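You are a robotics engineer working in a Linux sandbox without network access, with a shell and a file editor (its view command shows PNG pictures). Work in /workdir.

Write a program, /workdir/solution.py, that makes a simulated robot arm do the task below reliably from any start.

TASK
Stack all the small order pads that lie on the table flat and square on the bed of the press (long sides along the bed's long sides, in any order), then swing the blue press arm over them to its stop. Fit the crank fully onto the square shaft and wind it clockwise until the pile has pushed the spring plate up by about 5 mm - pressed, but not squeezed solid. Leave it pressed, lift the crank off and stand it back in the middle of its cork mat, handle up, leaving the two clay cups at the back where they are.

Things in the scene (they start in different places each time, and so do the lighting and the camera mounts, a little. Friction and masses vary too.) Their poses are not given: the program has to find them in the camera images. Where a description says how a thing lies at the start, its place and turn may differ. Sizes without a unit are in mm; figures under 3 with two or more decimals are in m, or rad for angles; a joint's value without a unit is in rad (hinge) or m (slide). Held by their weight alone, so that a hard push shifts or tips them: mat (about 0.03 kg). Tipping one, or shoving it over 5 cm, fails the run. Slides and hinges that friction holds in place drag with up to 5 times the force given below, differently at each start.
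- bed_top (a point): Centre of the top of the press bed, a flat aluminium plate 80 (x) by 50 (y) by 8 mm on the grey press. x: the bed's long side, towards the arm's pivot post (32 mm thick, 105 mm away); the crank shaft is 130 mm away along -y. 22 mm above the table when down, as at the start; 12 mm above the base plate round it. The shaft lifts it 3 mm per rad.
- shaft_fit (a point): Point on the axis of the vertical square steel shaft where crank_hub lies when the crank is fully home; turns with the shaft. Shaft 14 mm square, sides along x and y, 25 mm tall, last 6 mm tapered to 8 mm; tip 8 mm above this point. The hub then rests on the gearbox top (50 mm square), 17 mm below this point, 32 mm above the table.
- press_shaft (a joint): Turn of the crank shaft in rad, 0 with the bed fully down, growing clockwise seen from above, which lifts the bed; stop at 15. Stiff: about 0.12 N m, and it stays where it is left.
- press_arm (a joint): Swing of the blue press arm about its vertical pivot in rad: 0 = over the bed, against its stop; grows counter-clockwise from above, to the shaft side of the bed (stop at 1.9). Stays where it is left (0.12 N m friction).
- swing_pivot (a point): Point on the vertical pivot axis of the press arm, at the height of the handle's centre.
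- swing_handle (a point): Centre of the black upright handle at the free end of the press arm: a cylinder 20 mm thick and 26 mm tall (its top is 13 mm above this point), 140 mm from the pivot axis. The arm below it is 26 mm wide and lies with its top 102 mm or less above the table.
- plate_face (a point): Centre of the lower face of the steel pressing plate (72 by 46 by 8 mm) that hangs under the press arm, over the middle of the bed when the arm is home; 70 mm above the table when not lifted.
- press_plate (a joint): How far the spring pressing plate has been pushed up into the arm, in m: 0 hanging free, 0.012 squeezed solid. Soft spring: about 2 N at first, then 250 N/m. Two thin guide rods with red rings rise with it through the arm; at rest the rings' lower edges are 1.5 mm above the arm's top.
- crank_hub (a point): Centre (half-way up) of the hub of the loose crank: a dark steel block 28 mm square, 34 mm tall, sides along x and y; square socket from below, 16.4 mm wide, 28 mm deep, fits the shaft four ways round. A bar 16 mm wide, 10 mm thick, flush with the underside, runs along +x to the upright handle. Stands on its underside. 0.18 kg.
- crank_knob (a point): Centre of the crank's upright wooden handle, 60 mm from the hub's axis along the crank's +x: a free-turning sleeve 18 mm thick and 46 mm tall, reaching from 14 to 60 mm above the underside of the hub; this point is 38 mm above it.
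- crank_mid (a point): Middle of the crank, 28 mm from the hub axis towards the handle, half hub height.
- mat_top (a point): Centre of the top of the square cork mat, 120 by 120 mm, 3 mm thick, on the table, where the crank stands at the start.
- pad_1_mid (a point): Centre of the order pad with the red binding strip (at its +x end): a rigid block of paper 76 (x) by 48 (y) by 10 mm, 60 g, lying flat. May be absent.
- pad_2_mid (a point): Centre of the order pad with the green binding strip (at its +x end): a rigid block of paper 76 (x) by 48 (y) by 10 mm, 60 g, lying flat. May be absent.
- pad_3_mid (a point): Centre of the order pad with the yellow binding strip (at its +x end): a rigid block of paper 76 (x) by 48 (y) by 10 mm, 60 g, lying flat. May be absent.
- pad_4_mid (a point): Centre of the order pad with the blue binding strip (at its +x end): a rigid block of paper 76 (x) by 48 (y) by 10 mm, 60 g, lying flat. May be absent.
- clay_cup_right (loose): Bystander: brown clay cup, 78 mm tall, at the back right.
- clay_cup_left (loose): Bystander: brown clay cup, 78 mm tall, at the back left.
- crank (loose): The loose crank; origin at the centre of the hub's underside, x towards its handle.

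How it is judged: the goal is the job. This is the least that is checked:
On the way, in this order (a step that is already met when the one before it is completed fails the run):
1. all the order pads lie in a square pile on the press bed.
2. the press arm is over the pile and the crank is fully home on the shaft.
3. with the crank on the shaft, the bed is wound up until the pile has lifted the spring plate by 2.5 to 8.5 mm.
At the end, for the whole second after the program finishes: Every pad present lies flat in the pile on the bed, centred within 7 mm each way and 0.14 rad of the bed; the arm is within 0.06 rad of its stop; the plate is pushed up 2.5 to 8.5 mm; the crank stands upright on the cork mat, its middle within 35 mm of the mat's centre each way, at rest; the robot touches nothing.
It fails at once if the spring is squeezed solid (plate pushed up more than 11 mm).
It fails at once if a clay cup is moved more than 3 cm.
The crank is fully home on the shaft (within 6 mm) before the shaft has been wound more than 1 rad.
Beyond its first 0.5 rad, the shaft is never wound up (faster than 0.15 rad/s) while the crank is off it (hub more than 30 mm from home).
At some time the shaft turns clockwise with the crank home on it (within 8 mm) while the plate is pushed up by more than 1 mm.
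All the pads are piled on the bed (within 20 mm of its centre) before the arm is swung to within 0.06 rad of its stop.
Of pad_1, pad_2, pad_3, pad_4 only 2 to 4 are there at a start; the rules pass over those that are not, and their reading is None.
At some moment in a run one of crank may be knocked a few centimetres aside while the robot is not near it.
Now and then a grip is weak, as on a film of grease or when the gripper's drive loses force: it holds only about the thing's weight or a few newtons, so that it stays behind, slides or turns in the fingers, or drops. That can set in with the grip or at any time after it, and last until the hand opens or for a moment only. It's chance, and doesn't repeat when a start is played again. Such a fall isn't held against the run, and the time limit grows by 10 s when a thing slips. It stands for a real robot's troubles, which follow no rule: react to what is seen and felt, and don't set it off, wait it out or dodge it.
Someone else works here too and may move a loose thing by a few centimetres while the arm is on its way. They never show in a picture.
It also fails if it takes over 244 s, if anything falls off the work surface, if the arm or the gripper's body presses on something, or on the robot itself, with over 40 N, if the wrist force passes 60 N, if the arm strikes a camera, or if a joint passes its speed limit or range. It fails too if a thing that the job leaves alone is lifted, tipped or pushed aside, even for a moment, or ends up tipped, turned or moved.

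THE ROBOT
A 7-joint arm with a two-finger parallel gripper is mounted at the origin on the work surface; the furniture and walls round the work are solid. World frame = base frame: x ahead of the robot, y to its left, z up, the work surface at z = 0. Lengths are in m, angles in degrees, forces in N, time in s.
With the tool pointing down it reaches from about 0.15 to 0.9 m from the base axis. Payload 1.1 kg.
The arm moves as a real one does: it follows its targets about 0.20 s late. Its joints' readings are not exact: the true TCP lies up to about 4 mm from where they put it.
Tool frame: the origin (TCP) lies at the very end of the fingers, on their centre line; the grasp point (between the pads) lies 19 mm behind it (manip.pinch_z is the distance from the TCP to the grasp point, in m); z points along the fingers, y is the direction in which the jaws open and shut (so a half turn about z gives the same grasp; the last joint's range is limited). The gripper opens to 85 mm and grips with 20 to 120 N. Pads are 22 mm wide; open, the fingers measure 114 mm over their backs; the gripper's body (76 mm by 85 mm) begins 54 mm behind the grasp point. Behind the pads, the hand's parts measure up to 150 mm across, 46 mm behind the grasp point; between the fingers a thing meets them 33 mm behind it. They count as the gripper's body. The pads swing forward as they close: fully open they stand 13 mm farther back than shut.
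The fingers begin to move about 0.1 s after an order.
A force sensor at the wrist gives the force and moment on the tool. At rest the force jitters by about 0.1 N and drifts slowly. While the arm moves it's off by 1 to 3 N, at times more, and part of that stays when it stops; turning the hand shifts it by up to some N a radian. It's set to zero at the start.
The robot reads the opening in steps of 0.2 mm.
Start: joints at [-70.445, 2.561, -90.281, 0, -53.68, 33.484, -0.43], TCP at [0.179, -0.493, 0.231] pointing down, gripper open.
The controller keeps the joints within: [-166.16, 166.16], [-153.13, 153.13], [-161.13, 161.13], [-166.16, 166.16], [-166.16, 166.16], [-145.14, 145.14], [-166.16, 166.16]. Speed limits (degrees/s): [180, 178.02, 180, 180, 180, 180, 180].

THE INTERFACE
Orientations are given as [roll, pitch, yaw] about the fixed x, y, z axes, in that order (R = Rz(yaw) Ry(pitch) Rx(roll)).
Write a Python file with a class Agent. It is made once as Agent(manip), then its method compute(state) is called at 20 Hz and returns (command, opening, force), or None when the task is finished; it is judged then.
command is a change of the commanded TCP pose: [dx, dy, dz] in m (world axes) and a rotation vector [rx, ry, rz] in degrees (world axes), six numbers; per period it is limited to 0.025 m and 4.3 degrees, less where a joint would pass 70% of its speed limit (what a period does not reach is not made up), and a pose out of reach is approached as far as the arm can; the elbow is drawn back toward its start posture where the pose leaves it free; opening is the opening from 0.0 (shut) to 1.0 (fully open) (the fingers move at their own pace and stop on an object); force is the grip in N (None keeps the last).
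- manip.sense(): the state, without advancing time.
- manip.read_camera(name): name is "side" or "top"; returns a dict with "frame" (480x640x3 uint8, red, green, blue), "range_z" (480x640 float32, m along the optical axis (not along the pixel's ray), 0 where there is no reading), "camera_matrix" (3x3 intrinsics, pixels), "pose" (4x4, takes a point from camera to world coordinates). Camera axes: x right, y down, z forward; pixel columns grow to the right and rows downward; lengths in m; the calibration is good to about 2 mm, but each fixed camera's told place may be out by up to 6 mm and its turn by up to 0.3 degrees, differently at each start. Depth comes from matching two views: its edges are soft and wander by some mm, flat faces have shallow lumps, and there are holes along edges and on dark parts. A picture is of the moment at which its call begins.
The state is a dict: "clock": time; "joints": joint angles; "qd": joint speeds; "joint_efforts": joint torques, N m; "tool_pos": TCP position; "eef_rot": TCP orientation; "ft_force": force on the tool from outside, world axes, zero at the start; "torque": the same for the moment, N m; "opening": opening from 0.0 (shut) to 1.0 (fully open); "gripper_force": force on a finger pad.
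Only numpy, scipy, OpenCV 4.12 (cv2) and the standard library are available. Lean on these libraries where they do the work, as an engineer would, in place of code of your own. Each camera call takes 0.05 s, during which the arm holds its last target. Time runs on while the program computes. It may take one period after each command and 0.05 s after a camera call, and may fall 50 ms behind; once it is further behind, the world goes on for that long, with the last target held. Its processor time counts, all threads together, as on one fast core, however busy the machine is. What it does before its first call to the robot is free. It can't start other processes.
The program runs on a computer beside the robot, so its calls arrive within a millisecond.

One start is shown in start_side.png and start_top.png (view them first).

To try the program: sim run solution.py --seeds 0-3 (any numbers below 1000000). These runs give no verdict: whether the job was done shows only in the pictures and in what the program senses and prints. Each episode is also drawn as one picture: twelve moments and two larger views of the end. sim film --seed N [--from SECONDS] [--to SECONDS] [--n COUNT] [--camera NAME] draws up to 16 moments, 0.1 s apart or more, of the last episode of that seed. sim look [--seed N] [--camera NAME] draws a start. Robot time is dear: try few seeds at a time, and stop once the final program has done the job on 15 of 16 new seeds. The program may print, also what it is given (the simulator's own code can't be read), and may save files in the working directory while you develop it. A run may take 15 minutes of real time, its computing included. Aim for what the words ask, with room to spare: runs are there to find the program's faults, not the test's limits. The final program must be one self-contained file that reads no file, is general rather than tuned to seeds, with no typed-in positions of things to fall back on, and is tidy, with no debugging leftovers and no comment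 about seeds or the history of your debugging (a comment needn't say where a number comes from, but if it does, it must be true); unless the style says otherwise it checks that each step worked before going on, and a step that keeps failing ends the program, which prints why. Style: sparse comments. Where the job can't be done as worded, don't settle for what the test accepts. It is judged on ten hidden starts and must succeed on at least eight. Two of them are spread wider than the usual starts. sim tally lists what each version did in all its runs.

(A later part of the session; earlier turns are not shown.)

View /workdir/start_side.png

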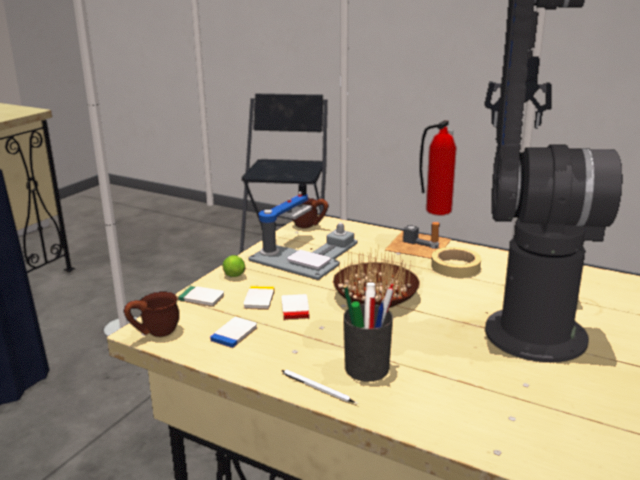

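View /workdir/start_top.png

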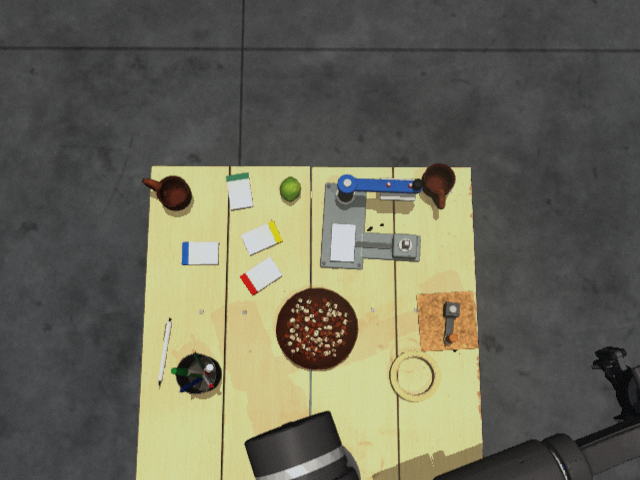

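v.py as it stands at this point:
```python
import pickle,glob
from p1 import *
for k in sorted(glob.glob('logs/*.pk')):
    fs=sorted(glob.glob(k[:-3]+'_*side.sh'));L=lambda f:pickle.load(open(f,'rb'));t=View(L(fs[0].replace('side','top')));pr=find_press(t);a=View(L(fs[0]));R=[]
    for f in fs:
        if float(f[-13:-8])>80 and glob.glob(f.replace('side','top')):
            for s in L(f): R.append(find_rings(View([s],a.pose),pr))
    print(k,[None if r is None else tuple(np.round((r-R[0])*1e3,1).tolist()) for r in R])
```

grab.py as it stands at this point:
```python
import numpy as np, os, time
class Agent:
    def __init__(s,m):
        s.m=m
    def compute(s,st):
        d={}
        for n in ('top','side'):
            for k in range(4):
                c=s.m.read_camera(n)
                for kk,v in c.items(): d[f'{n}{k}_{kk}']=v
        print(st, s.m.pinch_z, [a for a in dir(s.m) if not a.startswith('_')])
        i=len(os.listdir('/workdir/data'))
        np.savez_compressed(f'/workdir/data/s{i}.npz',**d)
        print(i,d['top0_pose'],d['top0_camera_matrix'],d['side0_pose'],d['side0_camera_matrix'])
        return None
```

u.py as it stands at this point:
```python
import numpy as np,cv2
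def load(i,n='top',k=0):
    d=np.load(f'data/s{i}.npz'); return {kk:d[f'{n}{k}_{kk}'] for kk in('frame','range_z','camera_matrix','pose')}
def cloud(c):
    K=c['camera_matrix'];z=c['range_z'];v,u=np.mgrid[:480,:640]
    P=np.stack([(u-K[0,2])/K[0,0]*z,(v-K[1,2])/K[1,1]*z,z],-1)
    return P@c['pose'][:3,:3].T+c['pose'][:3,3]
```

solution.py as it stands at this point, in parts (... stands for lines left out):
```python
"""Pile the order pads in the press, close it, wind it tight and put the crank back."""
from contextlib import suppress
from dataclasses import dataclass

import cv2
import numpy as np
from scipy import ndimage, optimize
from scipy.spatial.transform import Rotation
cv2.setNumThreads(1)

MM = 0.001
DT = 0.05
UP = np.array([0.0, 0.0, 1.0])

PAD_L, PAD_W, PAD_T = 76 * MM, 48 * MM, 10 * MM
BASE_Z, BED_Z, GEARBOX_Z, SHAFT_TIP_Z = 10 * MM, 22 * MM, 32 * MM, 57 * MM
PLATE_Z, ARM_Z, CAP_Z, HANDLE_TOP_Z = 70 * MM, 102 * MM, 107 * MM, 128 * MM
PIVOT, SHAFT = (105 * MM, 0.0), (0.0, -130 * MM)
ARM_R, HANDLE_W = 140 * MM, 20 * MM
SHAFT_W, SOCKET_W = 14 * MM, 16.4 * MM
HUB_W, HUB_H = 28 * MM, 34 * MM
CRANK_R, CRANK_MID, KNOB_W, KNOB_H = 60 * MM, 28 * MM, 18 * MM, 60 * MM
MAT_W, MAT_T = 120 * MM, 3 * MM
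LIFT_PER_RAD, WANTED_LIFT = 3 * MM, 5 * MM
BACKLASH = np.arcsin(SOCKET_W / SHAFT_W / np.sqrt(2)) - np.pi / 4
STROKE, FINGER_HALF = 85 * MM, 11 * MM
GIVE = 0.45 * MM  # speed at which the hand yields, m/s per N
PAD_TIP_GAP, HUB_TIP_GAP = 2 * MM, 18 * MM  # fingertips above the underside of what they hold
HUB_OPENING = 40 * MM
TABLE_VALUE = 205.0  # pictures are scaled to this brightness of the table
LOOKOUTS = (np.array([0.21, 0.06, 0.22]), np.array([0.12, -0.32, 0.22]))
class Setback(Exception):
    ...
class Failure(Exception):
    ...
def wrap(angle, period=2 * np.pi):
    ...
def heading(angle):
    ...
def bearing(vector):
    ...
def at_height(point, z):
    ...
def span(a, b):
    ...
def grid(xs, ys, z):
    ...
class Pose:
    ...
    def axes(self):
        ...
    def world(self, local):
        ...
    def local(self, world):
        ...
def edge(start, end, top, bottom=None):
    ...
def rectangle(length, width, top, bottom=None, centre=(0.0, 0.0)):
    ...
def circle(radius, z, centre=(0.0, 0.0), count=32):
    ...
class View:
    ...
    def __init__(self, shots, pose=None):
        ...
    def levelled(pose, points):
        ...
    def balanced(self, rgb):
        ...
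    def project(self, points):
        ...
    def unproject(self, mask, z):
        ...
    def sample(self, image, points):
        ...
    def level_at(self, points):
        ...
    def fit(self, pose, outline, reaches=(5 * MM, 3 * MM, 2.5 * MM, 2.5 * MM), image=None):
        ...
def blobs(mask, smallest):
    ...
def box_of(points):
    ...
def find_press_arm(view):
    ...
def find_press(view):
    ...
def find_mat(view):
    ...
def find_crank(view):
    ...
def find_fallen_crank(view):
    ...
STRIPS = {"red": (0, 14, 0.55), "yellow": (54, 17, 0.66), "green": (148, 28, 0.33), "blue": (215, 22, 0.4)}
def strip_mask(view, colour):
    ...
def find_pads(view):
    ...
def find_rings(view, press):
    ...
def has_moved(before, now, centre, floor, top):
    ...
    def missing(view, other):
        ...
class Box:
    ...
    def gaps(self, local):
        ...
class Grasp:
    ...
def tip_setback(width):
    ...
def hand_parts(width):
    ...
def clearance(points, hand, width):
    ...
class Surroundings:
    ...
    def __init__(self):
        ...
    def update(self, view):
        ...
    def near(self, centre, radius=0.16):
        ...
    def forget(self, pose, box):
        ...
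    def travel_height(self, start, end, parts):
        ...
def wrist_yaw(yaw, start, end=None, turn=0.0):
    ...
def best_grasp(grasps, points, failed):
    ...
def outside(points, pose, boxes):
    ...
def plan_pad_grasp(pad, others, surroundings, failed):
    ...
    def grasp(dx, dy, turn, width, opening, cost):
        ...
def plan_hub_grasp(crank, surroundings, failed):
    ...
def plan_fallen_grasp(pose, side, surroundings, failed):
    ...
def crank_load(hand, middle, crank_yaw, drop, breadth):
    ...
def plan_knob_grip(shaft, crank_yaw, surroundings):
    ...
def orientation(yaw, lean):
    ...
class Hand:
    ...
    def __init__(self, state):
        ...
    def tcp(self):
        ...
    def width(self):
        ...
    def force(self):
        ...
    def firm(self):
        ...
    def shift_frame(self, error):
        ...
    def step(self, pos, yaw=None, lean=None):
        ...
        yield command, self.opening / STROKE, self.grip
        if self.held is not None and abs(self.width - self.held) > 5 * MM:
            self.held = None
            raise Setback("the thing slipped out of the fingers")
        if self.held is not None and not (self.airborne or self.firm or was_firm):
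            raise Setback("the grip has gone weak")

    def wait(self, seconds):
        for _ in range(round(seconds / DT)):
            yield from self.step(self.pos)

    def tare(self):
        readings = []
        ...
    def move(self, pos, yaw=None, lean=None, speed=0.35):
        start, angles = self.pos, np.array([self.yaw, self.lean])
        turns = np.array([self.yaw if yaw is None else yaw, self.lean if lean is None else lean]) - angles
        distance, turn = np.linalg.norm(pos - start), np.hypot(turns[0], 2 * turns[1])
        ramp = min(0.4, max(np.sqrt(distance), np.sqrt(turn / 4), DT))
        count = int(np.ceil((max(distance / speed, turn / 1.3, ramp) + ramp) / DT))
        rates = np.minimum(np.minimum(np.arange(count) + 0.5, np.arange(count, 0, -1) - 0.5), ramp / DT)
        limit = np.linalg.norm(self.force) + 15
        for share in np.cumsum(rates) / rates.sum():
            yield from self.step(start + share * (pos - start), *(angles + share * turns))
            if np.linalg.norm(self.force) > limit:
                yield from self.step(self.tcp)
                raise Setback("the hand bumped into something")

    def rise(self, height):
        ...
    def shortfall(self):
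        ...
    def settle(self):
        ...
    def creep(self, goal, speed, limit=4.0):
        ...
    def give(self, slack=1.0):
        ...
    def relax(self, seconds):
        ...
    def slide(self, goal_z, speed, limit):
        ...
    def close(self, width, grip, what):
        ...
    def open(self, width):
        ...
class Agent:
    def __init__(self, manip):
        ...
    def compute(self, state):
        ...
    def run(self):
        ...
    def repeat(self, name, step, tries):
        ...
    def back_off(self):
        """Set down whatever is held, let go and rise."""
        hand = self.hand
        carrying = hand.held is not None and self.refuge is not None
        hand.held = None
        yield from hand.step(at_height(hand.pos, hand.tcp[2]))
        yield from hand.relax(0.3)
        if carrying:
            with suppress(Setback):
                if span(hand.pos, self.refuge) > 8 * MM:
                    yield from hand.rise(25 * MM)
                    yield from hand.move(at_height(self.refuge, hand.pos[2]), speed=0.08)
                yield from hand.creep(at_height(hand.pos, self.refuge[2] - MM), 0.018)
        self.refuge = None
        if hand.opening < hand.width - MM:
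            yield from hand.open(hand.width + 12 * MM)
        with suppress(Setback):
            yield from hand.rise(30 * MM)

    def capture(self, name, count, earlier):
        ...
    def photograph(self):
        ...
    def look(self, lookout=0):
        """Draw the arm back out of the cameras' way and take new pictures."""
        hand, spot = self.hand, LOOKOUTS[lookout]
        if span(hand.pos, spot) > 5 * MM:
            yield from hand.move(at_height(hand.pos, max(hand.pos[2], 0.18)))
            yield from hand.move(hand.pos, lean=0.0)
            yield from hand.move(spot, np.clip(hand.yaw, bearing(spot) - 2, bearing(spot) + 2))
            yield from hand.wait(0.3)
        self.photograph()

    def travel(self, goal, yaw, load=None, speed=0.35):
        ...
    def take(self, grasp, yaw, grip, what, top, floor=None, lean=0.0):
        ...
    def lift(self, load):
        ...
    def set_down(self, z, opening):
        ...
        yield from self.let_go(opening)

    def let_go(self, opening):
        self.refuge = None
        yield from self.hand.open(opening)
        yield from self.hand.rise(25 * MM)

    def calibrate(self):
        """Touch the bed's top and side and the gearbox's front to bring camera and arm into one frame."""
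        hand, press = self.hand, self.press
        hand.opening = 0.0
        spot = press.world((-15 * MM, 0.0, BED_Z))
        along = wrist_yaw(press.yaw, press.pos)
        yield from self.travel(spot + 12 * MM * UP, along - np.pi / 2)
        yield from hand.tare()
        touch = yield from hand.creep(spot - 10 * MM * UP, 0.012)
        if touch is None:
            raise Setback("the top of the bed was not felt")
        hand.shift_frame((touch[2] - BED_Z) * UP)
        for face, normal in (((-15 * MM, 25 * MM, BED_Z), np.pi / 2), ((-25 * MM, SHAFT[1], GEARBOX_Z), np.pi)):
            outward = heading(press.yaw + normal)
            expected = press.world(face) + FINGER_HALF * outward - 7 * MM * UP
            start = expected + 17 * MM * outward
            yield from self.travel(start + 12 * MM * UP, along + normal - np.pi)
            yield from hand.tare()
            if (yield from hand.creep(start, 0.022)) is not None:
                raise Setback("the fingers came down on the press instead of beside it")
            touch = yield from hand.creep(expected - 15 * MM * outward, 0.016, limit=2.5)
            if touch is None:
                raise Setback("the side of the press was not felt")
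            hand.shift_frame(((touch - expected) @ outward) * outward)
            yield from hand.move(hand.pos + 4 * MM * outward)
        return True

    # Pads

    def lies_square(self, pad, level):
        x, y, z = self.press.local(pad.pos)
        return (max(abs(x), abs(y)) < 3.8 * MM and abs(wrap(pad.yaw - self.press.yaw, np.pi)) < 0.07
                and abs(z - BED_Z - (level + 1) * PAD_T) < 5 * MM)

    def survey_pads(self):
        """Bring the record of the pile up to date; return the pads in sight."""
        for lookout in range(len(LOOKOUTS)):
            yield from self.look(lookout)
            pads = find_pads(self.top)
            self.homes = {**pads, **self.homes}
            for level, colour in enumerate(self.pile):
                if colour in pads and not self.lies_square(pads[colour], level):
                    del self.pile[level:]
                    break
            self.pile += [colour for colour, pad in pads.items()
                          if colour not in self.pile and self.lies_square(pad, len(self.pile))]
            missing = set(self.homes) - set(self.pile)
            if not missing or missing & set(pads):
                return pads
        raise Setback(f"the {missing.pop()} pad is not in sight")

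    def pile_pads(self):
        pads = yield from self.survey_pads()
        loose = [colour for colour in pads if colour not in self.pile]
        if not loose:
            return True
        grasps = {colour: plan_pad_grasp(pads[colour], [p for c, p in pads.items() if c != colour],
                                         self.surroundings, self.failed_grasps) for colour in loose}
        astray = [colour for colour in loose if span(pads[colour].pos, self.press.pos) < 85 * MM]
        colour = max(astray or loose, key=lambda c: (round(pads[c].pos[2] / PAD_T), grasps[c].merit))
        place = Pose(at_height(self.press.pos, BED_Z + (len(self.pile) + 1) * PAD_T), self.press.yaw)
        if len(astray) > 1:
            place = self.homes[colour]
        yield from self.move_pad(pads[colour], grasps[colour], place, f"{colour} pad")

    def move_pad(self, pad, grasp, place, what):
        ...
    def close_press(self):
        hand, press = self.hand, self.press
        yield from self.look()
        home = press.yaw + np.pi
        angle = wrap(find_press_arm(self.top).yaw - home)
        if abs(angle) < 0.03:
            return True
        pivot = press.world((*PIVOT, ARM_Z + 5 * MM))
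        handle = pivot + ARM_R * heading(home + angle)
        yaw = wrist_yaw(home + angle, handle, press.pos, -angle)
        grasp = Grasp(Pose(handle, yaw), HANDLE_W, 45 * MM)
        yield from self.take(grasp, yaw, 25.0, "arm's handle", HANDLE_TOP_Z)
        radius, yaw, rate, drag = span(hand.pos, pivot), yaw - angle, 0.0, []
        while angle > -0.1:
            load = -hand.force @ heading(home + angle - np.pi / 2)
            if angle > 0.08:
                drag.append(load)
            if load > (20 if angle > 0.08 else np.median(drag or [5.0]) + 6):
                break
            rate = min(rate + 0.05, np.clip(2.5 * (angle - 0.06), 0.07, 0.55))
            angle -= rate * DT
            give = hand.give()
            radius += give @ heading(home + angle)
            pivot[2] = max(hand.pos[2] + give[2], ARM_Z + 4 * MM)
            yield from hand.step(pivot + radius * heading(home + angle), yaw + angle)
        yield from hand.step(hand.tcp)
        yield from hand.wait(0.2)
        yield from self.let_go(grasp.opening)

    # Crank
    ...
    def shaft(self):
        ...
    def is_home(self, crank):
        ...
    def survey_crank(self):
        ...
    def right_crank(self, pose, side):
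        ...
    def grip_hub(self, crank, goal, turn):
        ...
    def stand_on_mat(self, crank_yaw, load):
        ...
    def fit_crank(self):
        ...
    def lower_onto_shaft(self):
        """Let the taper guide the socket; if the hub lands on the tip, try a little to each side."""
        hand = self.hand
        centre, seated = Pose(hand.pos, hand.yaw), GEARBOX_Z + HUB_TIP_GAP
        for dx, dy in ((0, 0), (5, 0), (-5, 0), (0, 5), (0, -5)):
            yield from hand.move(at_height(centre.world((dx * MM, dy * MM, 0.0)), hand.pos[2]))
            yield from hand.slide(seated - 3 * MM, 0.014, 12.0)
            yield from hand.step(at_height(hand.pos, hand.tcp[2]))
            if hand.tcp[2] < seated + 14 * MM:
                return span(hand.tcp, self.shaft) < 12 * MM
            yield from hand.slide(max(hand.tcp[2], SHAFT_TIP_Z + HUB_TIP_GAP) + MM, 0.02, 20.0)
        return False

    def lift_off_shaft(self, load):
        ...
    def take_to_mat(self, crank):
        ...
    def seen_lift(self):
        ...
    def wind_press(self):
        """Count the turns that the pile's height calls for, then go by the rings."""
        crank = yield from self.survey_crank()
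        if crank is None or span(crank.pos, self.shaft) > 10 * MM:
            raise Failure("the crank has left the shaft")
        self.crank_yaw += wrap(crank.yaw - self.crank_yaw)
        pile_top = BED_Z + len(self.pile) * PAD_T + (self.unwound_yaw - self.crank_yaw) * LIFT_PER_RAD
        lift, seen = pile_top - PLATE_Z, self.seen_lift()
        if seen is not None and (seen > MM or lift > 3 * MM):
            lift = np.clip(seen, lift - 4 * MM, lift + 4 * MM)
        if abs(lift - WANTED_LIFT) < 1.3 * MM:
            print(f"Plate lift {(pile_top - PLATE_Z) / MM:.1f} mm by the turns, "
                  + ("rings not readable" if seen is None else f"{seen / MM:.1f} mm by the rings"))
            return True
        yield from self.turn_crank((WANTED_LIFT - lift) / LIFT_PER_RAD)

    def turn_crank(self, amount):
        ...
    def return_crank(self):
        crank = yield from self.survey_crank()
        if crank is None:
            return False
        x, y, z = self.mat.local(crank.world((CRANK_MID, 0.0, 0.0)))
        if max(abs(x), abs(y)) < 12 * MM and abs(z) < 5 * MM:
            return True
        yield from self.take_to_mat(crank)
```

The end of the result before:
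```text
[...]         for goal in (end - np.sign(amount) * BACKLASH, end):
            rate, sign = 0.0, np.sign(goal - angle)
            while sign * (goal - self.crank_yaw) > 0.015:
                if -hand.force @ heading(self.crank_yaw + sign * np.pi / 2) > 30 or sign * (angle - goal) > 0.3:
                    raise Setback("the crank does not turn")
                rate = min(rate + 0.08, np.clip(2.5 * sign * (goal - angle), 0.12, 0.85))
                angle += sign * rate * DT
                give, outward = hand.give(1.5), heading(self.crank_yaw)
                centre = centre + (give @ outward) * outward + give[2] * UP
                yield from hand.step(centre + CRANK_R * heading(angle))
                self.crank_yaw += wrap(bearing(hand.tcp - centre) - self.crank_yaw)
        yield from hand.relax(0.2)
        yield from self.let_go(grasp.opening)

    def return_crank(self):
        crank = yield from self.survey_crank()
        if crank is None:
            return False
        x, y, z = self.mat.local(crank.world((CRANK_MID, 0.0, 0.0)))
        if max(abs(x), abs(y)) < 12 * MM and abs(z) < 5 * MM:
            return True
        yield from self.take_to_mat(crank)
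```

```bash
cd /workdir; python3 - <<'E'
s=open('solution.py').read()
def rep(a,b,n=1):
    global s
    assert s.count(a)==n,(a,s.count(a)); s=s.replace(a,b)
rep("wind it tight","wind it up")
rep("BASE_Z, BED_Z, GEARBOX_Z, SHAFT_TIP_Z = 10 * MM, ","BED_Z, GEARBOX_Z, SHAFT_TIP_Z = ")
rep('''    def wait(self, seconds):''','''    def retreat(self, pos):
        """Take the target back quickly, in steps that the controller will not cut short."""
        count = int(np.linalg.norm(pos - self.pos) / (16 * MM)) + 1
        for point in np.linspace(self.pos, pos, count + 1)[1:]:
            yield from self.step(point)

    def wait(self, seconds):''')
rep("                yield from self.step(self.tcp)\n","                yield from self.retreat(self.tcp)\n")
rep("        yield from hand.step(at_height(hand.pos, hand.tcp[2]))\n        yield from hand.relax(0.3)","        yield from hand.retreat(at_height(hand.pos, hand.tcp[2]))\n        yield from hand.relax(0.3)")
rep("bearing(spot) + 2))\n            yield from hand.wait(0.3)","bearing(spot) + 2))\n            yield from hand.settle()")
a=s.index("    def calibrate(self):");b=s.index("    # Pads\n")
s=s[:a]+'''    def calibrate(self):
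        """Touch the press from above, the side and the front to bring camera and arm into one frame."""
        hand, press = self.hand, self.press
        if self.failed_grasps:
            yield from self.look()
        hand.opening = 0.0
        spot = press.world((-15 * MM, 0.0, BED_Z))
        along = wrist_yaw(press.yaw, press.pos)
        yield from self.travel(spot + 12 * MM * UP, along - np.pi / 2)
        yield from hand.tare()
        touch = yield from hand.creep(spot - 10 * MM * UP, 0.012)
        if touch is None:
            raise Setback("the top of the bed was not felt")
        hand.shift_frame((touch[2] - BED_Z) * UP)
        yield from self.feel_face([(-15 * MM, 25 * MM, BED_Z)], press.yaw + np.pi / 2, along - np.pi / 2)
        yield from self.feel_face([(-25 * MM, SHAFT[1], GEARBOX_Z), (-40 * MM, 0.0, BED_Z)], press.yaw + np.pi, along)
        return True

    def feel_face(self, rims, normal, yaw):
        """Touch the press sideways, below whichever of these points on its rims has most room."""
        hand, outward, run_up = self.hand, heading(normal), 17 * MM
        starts = self.press.world(rims) + (FINGER_HALF + run_up) * outward - 7 * MM * UP
        points = self.surroundings.near(self.press.pos, 0.3)
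        options = [Grasp(Pose(start, yaw), 0.0, 0.0, -3 * MM * rank) for rank, start in enumerate(starts)]
        start = best_grasp(options, points[points[:, 2] > 16 * MM], self.failed_grasps).hand
        self.failed_grasps.append(start)
        yield from self.travel(start.pos + 12 * MM * UP, yaw)
        yield from hand.tare()
        if (yield from hand.creep(start.pos, 0.022)) is not None:
            raise Setback("the fingers met something beside the press")
        touch = yield from hand.creep(start.pos - 2 * run_up * outward, 0.016, limit=2.5)
        if touch is None:
            raise Setback("the side of the press was not felt")
        self.failed_grasps.pop()
        hand.shift_frame(((touch - start.pos) @ outward + run_up) * outward)
        yield from hand.move(hand.pos + 4 * MM * outward)

'''+s[b:]
rep('''            self.pile += [colour for colour, pad in pads.items()
                          if colour not in self.pile and self.lies_square(pad, len(self.pile))]
''','''            for colour, pad in pads.items():
                if colour not in self.pile and self.lies_square(pad, len(self.pile)):
                    self.pile.append(colour)
                    print(f"The {colour} pad is on the pile, {span(pad.pos, self.press.pos) / MM:.1f} mm off centre")
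''')
rep('''place, f"{colour} pad")
''','''place, f"{colour} pad")
        return False
''')
rep('''        if abs(angle) < 0.03:
''','''        if abs(angle) < 0.03:
            print(f"The press arm is {abs(angle):.3f} rad from its stop")
''')
rep('''        yield from hand.wait(0.2)
        yield from self.let_go(grasp.opening)
''','''        yield from hand.wait(0.2)
        yield from self.let_go(grasp.opening)
        return False
''')
rep('''        yield from self.turn_crank((WANTED_LIFT - lift) / LIFT_PER_RAD)
''','''        yield from self.turn_crank((WANTED_LIFT - lift) / LIFT_PER_RAD)
        return False
''')
rep('''abs(z) < 5 * MM:
            return True
        yield from self.take_to_mat(crank)
''','''abs(z) < 5 * MM:
            print(f"The crank stands on the mat, {np.hypot(x, y) / MM:.1f} mm off centre")
            return True
        yield from self.take_to_mat(crank)
        return False
''')
rep('print(f"Plate lift {(pile_top - PLATE_Z) / MM:.1f} mm by the turns, "','print(f"The plate is up {(pile_top - PLATE_Z) / MM:.1f} mm by the turns, "')
open('solution.py','w').write(s)
E
mkdir -p old; mv p1.py p2.py old/; awk 'length>120{print FNR": "length}' solution.py; rm -f logs/*; sim run solution.py --seeds 100-107
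```

```text
seed 100: ran (113.93 s, 0.93 s of it while the program computed)
  peaks (forces smoothed over 0.04 s; joint_speed as a share of its limit): {'wrist_N': 22.66, 'joint_speed': 0.52}; upsets: ['crank knocked at 16.8 s']
  printed:
    The red pad is on the pile, 1.6 mm off centre
    The blue pad is on the pile, 0.7 mm off centre
    The press arm is 0.001 rad from its stop
    The plate is up 5.0 mm by the turns, rings not readable
    The crank stands on the mat, 0.8 mm off centre
    Done at 112 s with 2 pads pressed
seed 101: ran (130.97 s, 0.77 s of it while the program computed)
  peaks (forces smoothed over 0.04 s; joint_speed as a share of its limit): {'wrist_N': 23.0, 'joint_speed': 0.54}; upsets: ['crank knocked at 28.0 s']
  printed:
    The red pad is on the pile, 0.4 mm off centre
    The yellow pad is on the pile, 0.5 mm off centre
    The green pad is on the pile, 0.3 mm off centre
    The blue pad is on the pile, 0.4 mm off centre
    The press arm is 0.004 rad from its stop
    The plate is up 5.0 mm by the turns, 5.1 mm by the rings
    The crank stands on the mat, 0.7 mm off centre
    Done at 129 s with 4 pads pressed
seed 102: ran (132.5 s, 0.95 s of it while the program computed)
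  peaks (forces smoothed over 0.04 s; joint_speed as a share of its limit): {'wrist_N': 25.73, 'joint_speed': 0.54}; upsets: ['pad_1 was moved 26 mm at 5.8 s', 'crank knocked at 47.9 s']
  printed:
    The red pad is on the pile, 2.0 mm off centre
    The blue pad is on the pile, 1.0 mm off centre
    The yellow pad is on the pile, 0.2 mm off centre
    The green pad is on the pile, 0.8 mm off centre
    The press arm is 0.006 rad from its stop
    The plate is up 5.0 mm by the turns, 4.6 mm by the rings
    The crank stands on the mat, 0.7 mm off centre
    Done at 131 s with 4 pads pressed
seed 103: ran (124.23 s, 0.88 s of it while the program computed)
  peaks (forces smoothed over 0.04 s; joint_speed as a share of its limit): {'wrist_N': 28.71, 'joint_speed': 0.55}; upsets: ['pad_1 was moved 18 mm at 2.3 s', 'crank knocked at 30.6 s']
  printed:
    22 s: weak grip on the red pad, taking a fresh hold
    The red pad is on the pile, 0.8 mm off centre
    The green pad is on the pile, 2.0 mm off centre
    The blue pad is on the pile, 0.7 mm off centre
    The press arm is 0.001 rad from its stop
    The plate is up 5.1 mm by the turns, 5.0 mm by the rings
    The crank stands on the mat, 1.5 mm off centre
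    Done at 123 s with 3 pads pressed
seed 104: ran (125.87 s, 0.97 s of it while the program computed)
  peaks (forces smoothed over 0.04 s; joint_speed as a share of its limit): {'wrist_N': 21.99, 'joint_speed': 0.59}; upsets: ['crank knocked at 25.9 s']
  printed:
    The yellow pad is on the pile, 1.4 mm off centre
    The green pad is on the pile, 0.6 mm off centre
    The blue pad is on the pile, 0.6 mm off centre
    The press arm is 0.002 rad from its stop
    The plate is up 5.0 mm by the turns, 5.7 mm by the rings
    The crank stands on the mat, 0.6 mm off centre
    Done at 124 s with 3 pads pressed
seed 105: ran (114.09 s, 1.14 s of it while the program computed)
  peaks (forces smoothed over 0.04 s; joint_speed as a share of its limit): {'wrist_N': 24.45, 'joint_speed': 0.54}; upsets: ['pad_2 was moved 29 mm at 2.7 s', 'crank knocked at 41.1 s']
  printed:
    The yellow pad is on the pile, 0.9 mm off centre
    The green pad is on the pile, 1.4 mm off centre
    The press arm is 0.002 rad from its stop
    The plate is up 5.1 mm by the turns, 4.7 mm by the rings
    The crank stands on the mat, 0.7 mm off centre
    Done at 112 s with 2 pads pressed
seed 106: ran (128.27 s, 1.07 s of it while the program computed)
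  peaks (forces smoothed over 0.04 s; joint_speed as a share of its limit): {'wrist_N': 28.32, 'joint_speed': 0.57}; upsets: ['crank knocked at 45.5 s']
  printed:
    The red pad is on the pile, 0.2 mm off centre
    The yellow pad is on the pile, 0.3 mm off centre
    The green pad is on the pile, 1.2 mm off centre
    The blue pad is on the pile, 1.2 mm off centre
    The press arm is 0.002 rad from its stop
    The plate is up 5.1 mm by the turns, 5.0 mm by the rings
    The crank stands on the mat, 0.2 mm off centre
    Done at 127 s with 4 pads pressed
seed 107: ran (124.84 s, 0.89 s of it while the program computed)
  peaks (forces smoothed over 0.04 s; joint_speed as a share of its limit): {'wrist_N': 29.92, 'joint_speed': 0.55}; upsets: ['crank knocked at 16.4 s']
  printed:
    The yellow pad is on the pile, 0.6 mm off centre
    The green pad is on the pile, 2.6 mm off centre
    The red pad is on the pile, 0.7 mm off centre
    The press arm is 0.002 rad from its stop
    The plate is up 5.1 mm by the turns, 5.0 mm by the rings
    The crank stands on the mat, 1.0 mm off centre
    Done at 123 s with 3 pads pressed
seed 100 drawn, picture: /workdir/pics/film_49_100.png
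seed 101 drawn, picture: /workdir/pics/film_49_101.png
seed 102 drawn, picture: /workdir/pics/film_49_102.png
seed 103 drawn, picture: /workdir/pics/film_49_103.png
seed 104 drawn, picture: /workdir/pics/film_49_104.png
seed 105 drawn, picture: /workdir/pics/film_49_105.png
seed 106 drawn, picture: /workdir/pics/film_49_106.png
seed 107 drawn, picture: /workdir/pics/film_49_107.png
8 run
```

```bash
cd /workdir; sim run solution.py --seeds 108-115 | grep -v drawn; cat > v.py <<'E'
import cv2,glob,numpy as np
for n,rng in(('m.png',range(100,108)),('m2.png',range(108,116))):
    T=[]
    for s in rng:
        im=cv2.imread(sorted(glob.glob(f'pics/film_*_{s}.png'))[-1]);t=np.hstack([im[800:1060,110:480],im[800:1060,690:1060]]);t=cv2.resize(t,None,fx=1.3,fy=1.3);cv2.putText(t,str(s),(5,20),0,.7,(255,255,255),2);T.append(t)
    cv2.imwrite(n,np.vstack([np.hstack(T[i:i+2]) for i in range(0,8,2)]))
E
python3 v.py
```

View /workdir/m.png

View /workdir/m2.png

```text
seed 108: ran (131.2 s, 1.55 s of it while the program computed)
  peaks (forces smoothed over 0.04 s; joint_speed as a share of its limit): {'wrist_N': 21.72, 'joint_speed': 0.57}; upsets: ['pad_1 was moved 27 mm at 2.6 s', 'crank knocked at 30.8 s']
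  printed:
    The red pad is on the pile, 0.7 mm off centre
    The yellow pad is on the pile, 0.6 mm off centre
    45 s: weak grip on the green pad, taking a fresh hold
    The green pad is on the pile, 1.4 mm off centre
    The blue pad is on the pile, 1.0 mm off centre
    The press arm is 0.001 rad from its stop
    The plate is up 5.0 mm by the turns, 5.2 mm by the rings
    The crank stands on the mat, 1.3 mm off centre
    Done at 129 s with 4 pads pressed
seed 109: ran (116.05 s, 1.25 s of it while the program computed)
  peaks (forces smoothed over 0.04 s; joint_speed as a share of its limit): {'wrist_N': 26.73, 'joint_speed': 0.52}
  printed:
    The yellow pad is on the pile, 1.4 mm off centre
    The blue pad is on the pile, 0.9 mm off centre
    The press arm is 0.006 rad from its stop
    The plate is up 5.0 mm by the turns, 5.3 mm by the rings
    The crank stands on the mat, 0.7 mm off centre
    Done at 114 s with 2 pads pressed
seed 110: ran (117.45 s, 1.2 s of it while the program computed)
  peaks (forces smoothed over 0.04 s; joint_speed as a share of its limit): {'wrist_N': 22.28, 'joint_speed': 0.59}; upsets: ['crank knocked at 35.5 s']
  printed:
    The yellow pad is on the pile, 1.4 mm off centre
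    36 s: weak grip on the green pad, taking a fresh hold
    The green pad is on the pile, 2.3 mm off centre
    The press arm is 0.003 rad from its stop
    The plate is up 5.0 mm by the turns, 4.9 mm by the rings
    The crank stands on the mat, 1.2 mm off centre
    Done at 116 s with 2 pads pressed
seed 111: ran (115.3 s, 1.2 s of it while the program computed)
  peaks (forces smoothed over 0.04 s; joint_speed as a share of its limit): {'wrist_N': 22.19, 'joint_speed': 0.53}; upsets: ['crank knocked at 21.2 s']
  printed:
    21 s: weak grip on the red pad, taking a fresh hold
    The red pad is on the pile, 0.7 mm off centre
    The yellow pad is on the pile, 0.8 mm off centre
    The press arm is 0.002 rad from its stop
    The plate is up 5.0 mm by the turns, 4.8 mm by the rings
    The crank stands on the mat, 0.1 mm off centre
    Done at 114 s with 2 pads pressed
seed 112: ran (132.12 s, 0.97 s of it while the program computed)
  peaks (forces smoothed over 0.04 s; joint_speed as a share of its limit): {'wrist_N': 23.67, 'joint_speed': 0.54}; upsets: ['crank knocked at 28.7 s']
  printed:
    The red pad is on the pile, 2.2 mm off centre
    The yellow pad is on the pile, 0.5 mm off centre
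    The green pad is on the pile, 0.6 mm off centre
    The blue pad is on the pile, 1.4 mm off centre
    The press arm is 0.002 rad from its stop
    The plate is up 5.0 mm by the turns, 4.5 mm by the rings
    The crank stands on the mat, 0.9 mm off centre
    Done at 131 s with 4 pads pressed
seed 113: ran (114.82 s, 0.72 s of it while the program computed)
  peaks (forces smoothed over 0.04 s; joint_speed as a share of its limit): {'wrist_N': 24.85, 'joint_speed': 0.54}
  printed:
    The yellow pad is on the pile, 0.5 mm off centre
    33 s: weak grip on the green pad, taking a fresh hold
    The green pad is on the pile, 0.3 mm off centre
    The press arm is 0.001 rad from its stop
    The plate is up 5.0 mm by the turns, 5.1 mm by the rings
    The crank stands on the mat, 0.2 mm off centre
    Done at 113 s with 2 pads pressed
seed 114: ran (116.44 s, 1.04 s of it while the program computed)
  peaks (forces smoothed over 0.04 s; joint_speed as a share of its limit): {'wrist_N': 23.33, 'joint_speed': 0.52}; upsets: ['crank knocked at 44.8 s']
  printed:
    23 s: weak grip on the red pad, taking a fresh hold
    The red pad is on the pile, 1.2 mm off centre
    The yellow pad is on the pile, 0.6 mm off centre
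    The press arm is 0.002 rad from its stop
    The plate is up 4.9 mm by the turns, 5.0 mm by the rings
    The crank stands on the mat, 1.0 mm off centre
    Done at 115 s with 2 pads pressed
seed 115: ran (114.87 s, 0.82 s of it while the program computed)
  peaks (forces smoothed over 0.04 s; joint_speed as a share of its limit): {'wrist_N': 23.73, 'joint_speed': 0.5}; upsets: ['crank knocked at 7.9 s']
  printed:
    The red pad is on the pile, 0.7 mm off centre
    The green pad is on the pile, 1.6 mm off centre
    The press arm is 0.001 rad from its stop
    The plate is up 5.0 mm by the turns, 4.9 mm by the rings
    The crank stands on the mat, 0.3 mm off centre
    Done at 113 s with 2 pads pressed
8 run
```

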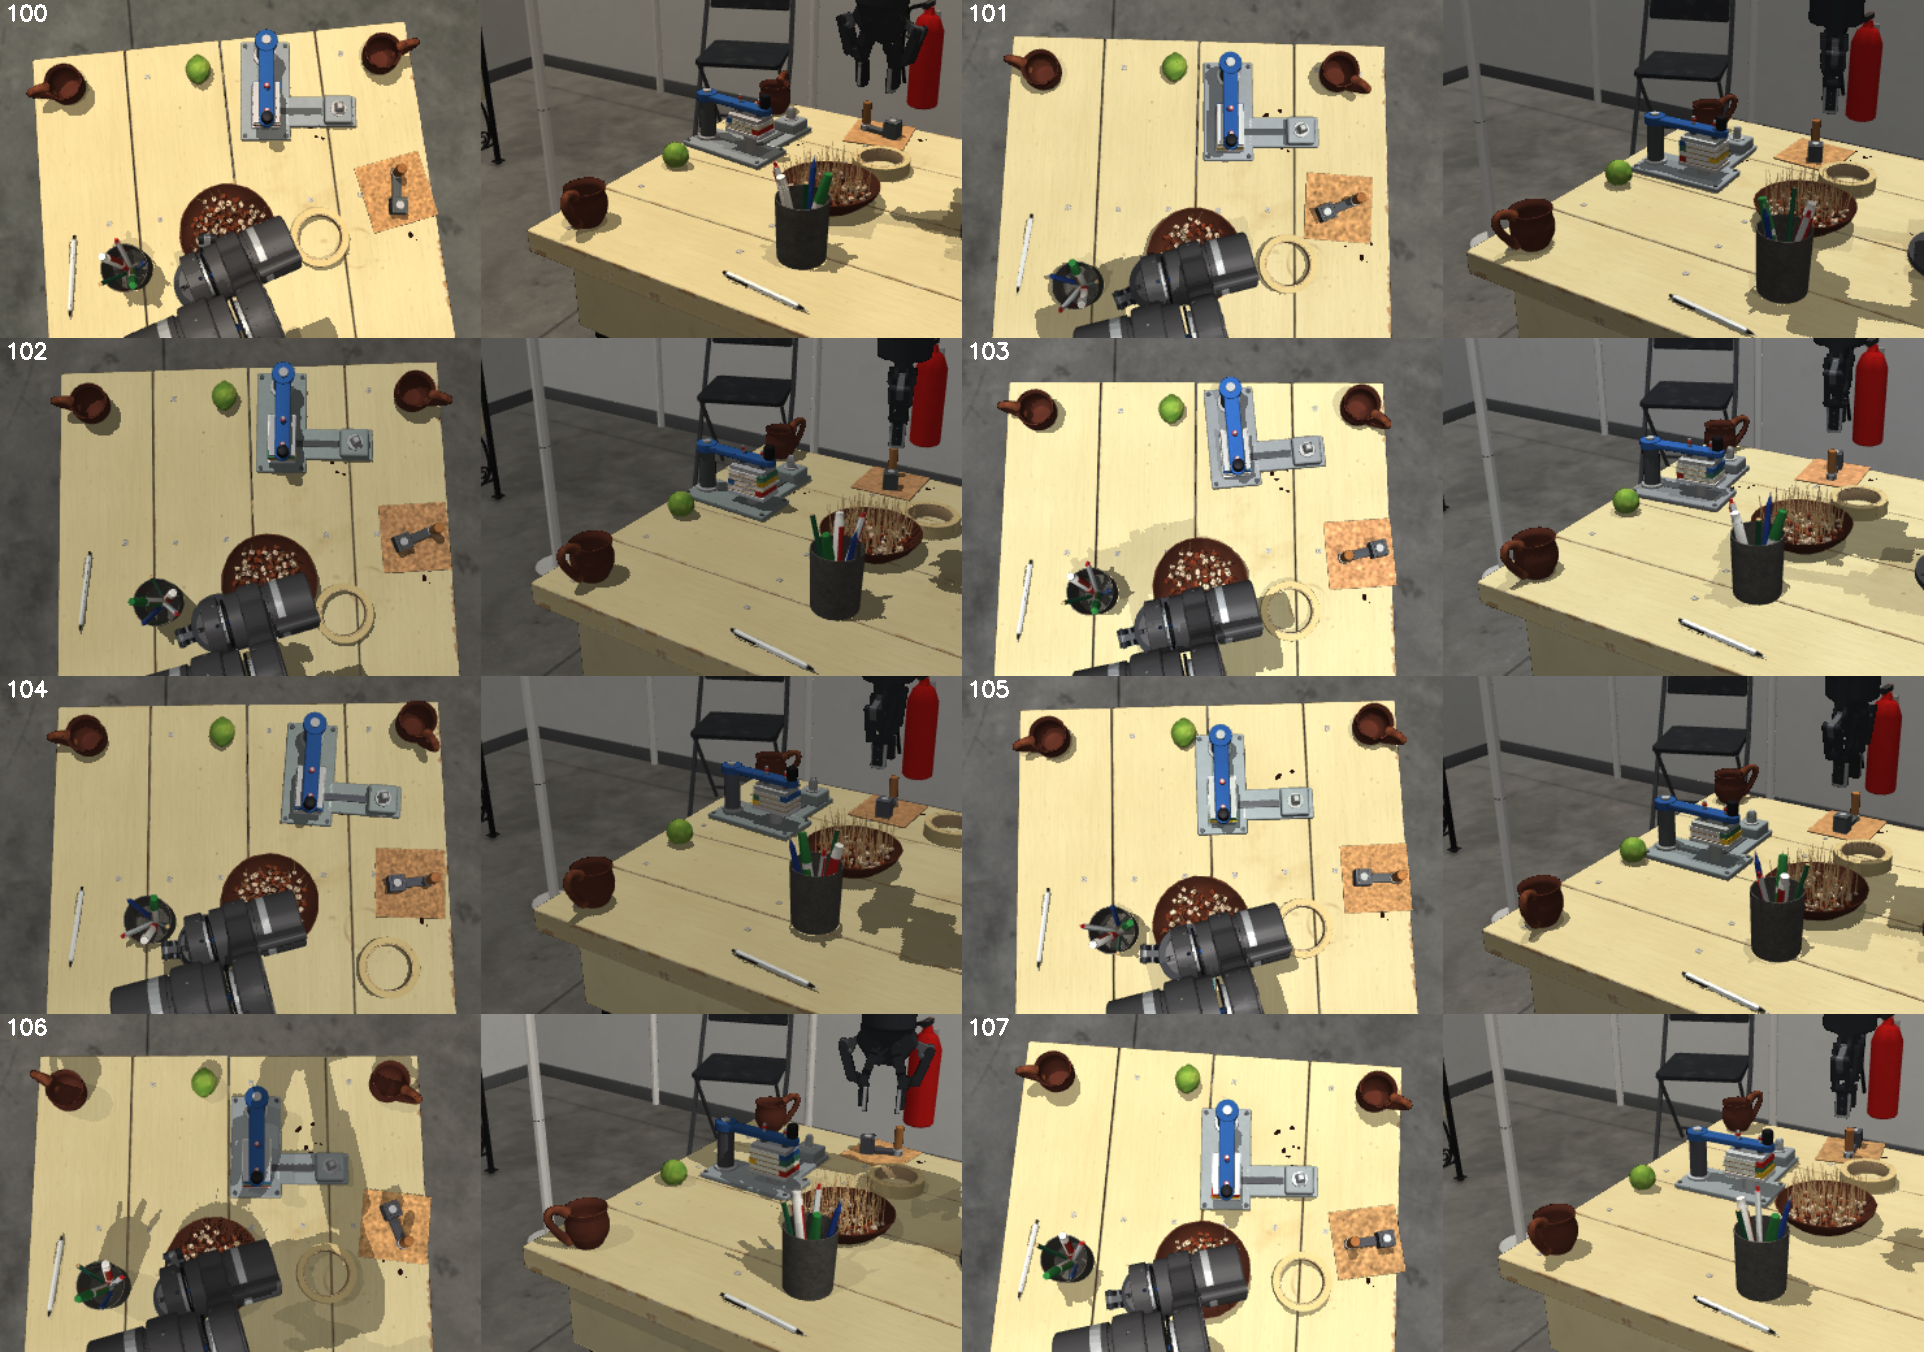

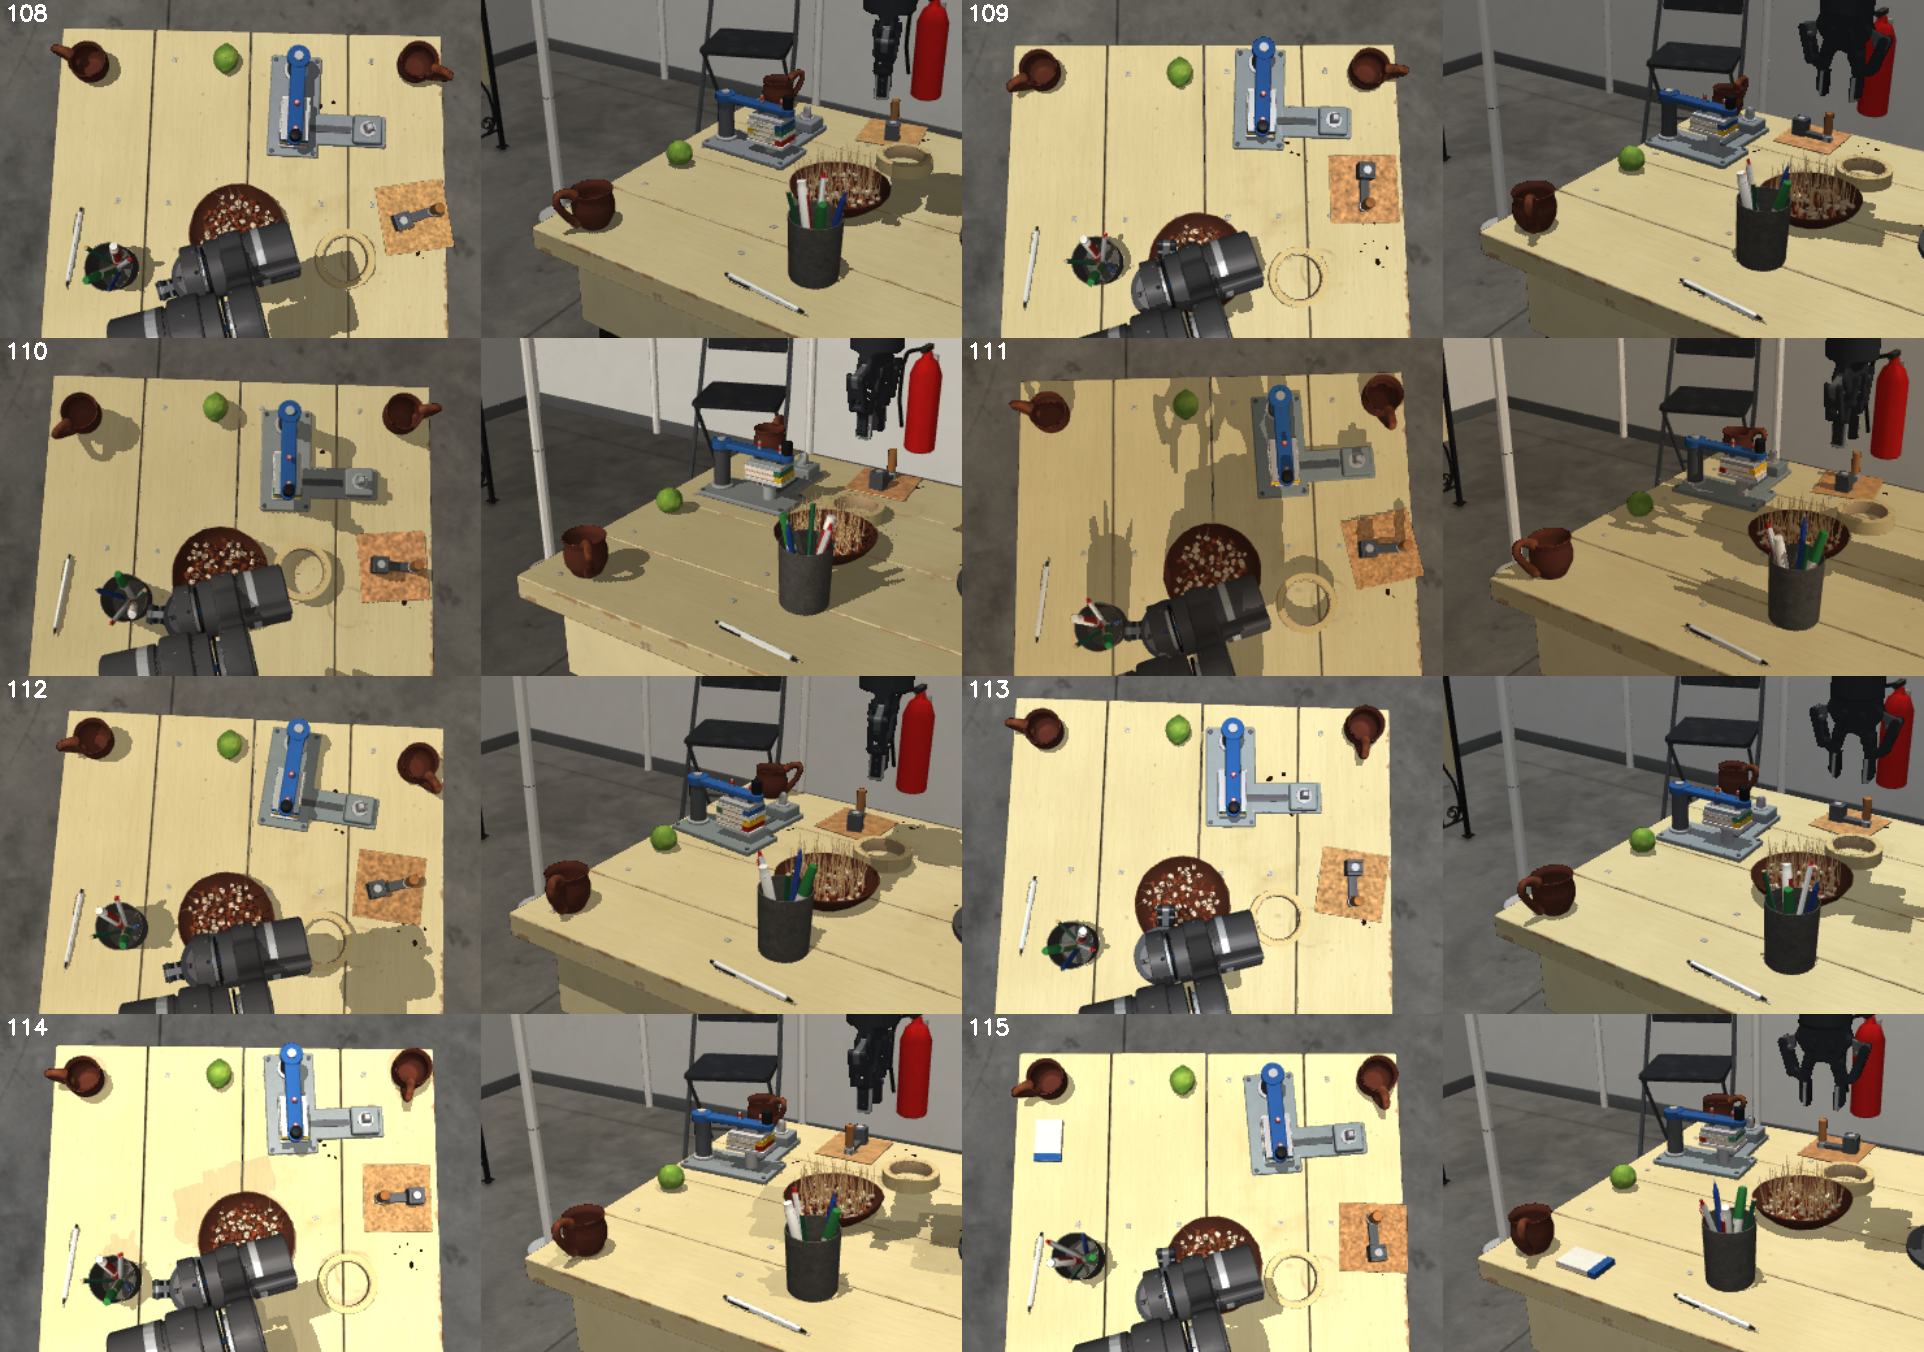

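```bash
cd /workdir; sim run grab.py --seeds 115 | head -1;  sim run grab.py --seeds 111 | head -1; sim run grab.py --seeds 106 | head -1; sim run grab.py --seeds 114 | head -1; cat > v.py <<'E'
from solution import *
from u import load
v=View([load(12,k=k) for k in range(3)]);print(find_pads(v).keys())
for b in blobs(strip_mask(v,'blue')&~(v.height>.08),20):
    level=np.nan_to_num(np.median(np.nan_to_num(v.height[b],nan=PAD_T)));print(b.sum(),level,box_of(v.unproject(b,level)),np.median(v.hsv[b],0))
u,r=v.project(np.array([.51,.29,0])).astype(int);sl=np.s_[r-35:r+35,u-35:u+35]
h=cv2.applyColorMap(np.clip(np.nan_to_num(v.height)/.03*255,0,255).astype(np.uint8),cv2.COLORMAP_TURBO)
cv2.imwrite('m.png',np.hstack([cv2.resize(x[sl],None,fx=8,fy=8,interpolation=0) for x in(v.rgb[...,::-1].clip(0,255).astype(np.uint8),h,np.dstack([strip_mask(v,'blue')*255]*3).astype(np.uint8))]))
print(v.hsv[r,u-20:u+20:3].round(2))
E
python3 v.py
```

View /workdir/m.png

```text
seed 115: ran (2.04 s, 0.34 s of it while the program computed)
seed 111: ran (2.03 s, 0.33 s of it while the program computed)
seed 106: ran (2.07 s, 0.38 s of it while the program computed)
seed 114: ran (2.13 s, 0.43 s of it while the program computed)
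dict_keys(['red', 'green'])
61 0.0081014 (Pose(pos=array([0.46021879, 0.30957565, 0.0081014 ]), yaw=np.float64(1.5671055849982103)), 0.029590610414743423, 0.008490187115967274) [218.34114      0.43274045 142.53503   ]
23 0.04806999 (Pose(pos=array([0.29757482, 0.2230071 , 0.04806999]), yaw=np.float64(0.2478460715180587)), 0.025069015100598335, 0.0040646265260875225) [224.71849     0.7244912  48.761986 ]
[[5.5660e+01 2.9000e-01 2.0095e+02]
 [5.9760e+01 1.2000e-01 2.0095e+02]
 [7.7640e+01 2.0000e-02 2.0276e+02]
 [7.1490e+01 1.0000e-02 2.0468e+02]
 [7.6790e+01 2.0000e-02 2.0468e+02]
 [6.4070e+01 3.0000e-02 2.0404e+02]
 [6.8690e+01 3.0000e-02 2.0596e+02]
 [6.6340e+01 3.0000e-02 2.0628e+02]
 [6.5150e+01 4.0000e-02 2.0660e+02]
 [5.0860e+01 3.4000e-01 1.3135e+02]
 [5.7140e+01 2.8000e-01 2.0715e+02]
 [5.6820e+01 2.8000e-01 2.0617e+02]
 [5.6340e+01 3.0000e-01 2.0650e+02]
 [5.5110e+01 3.0000e-01 2.0650e+02]]
```

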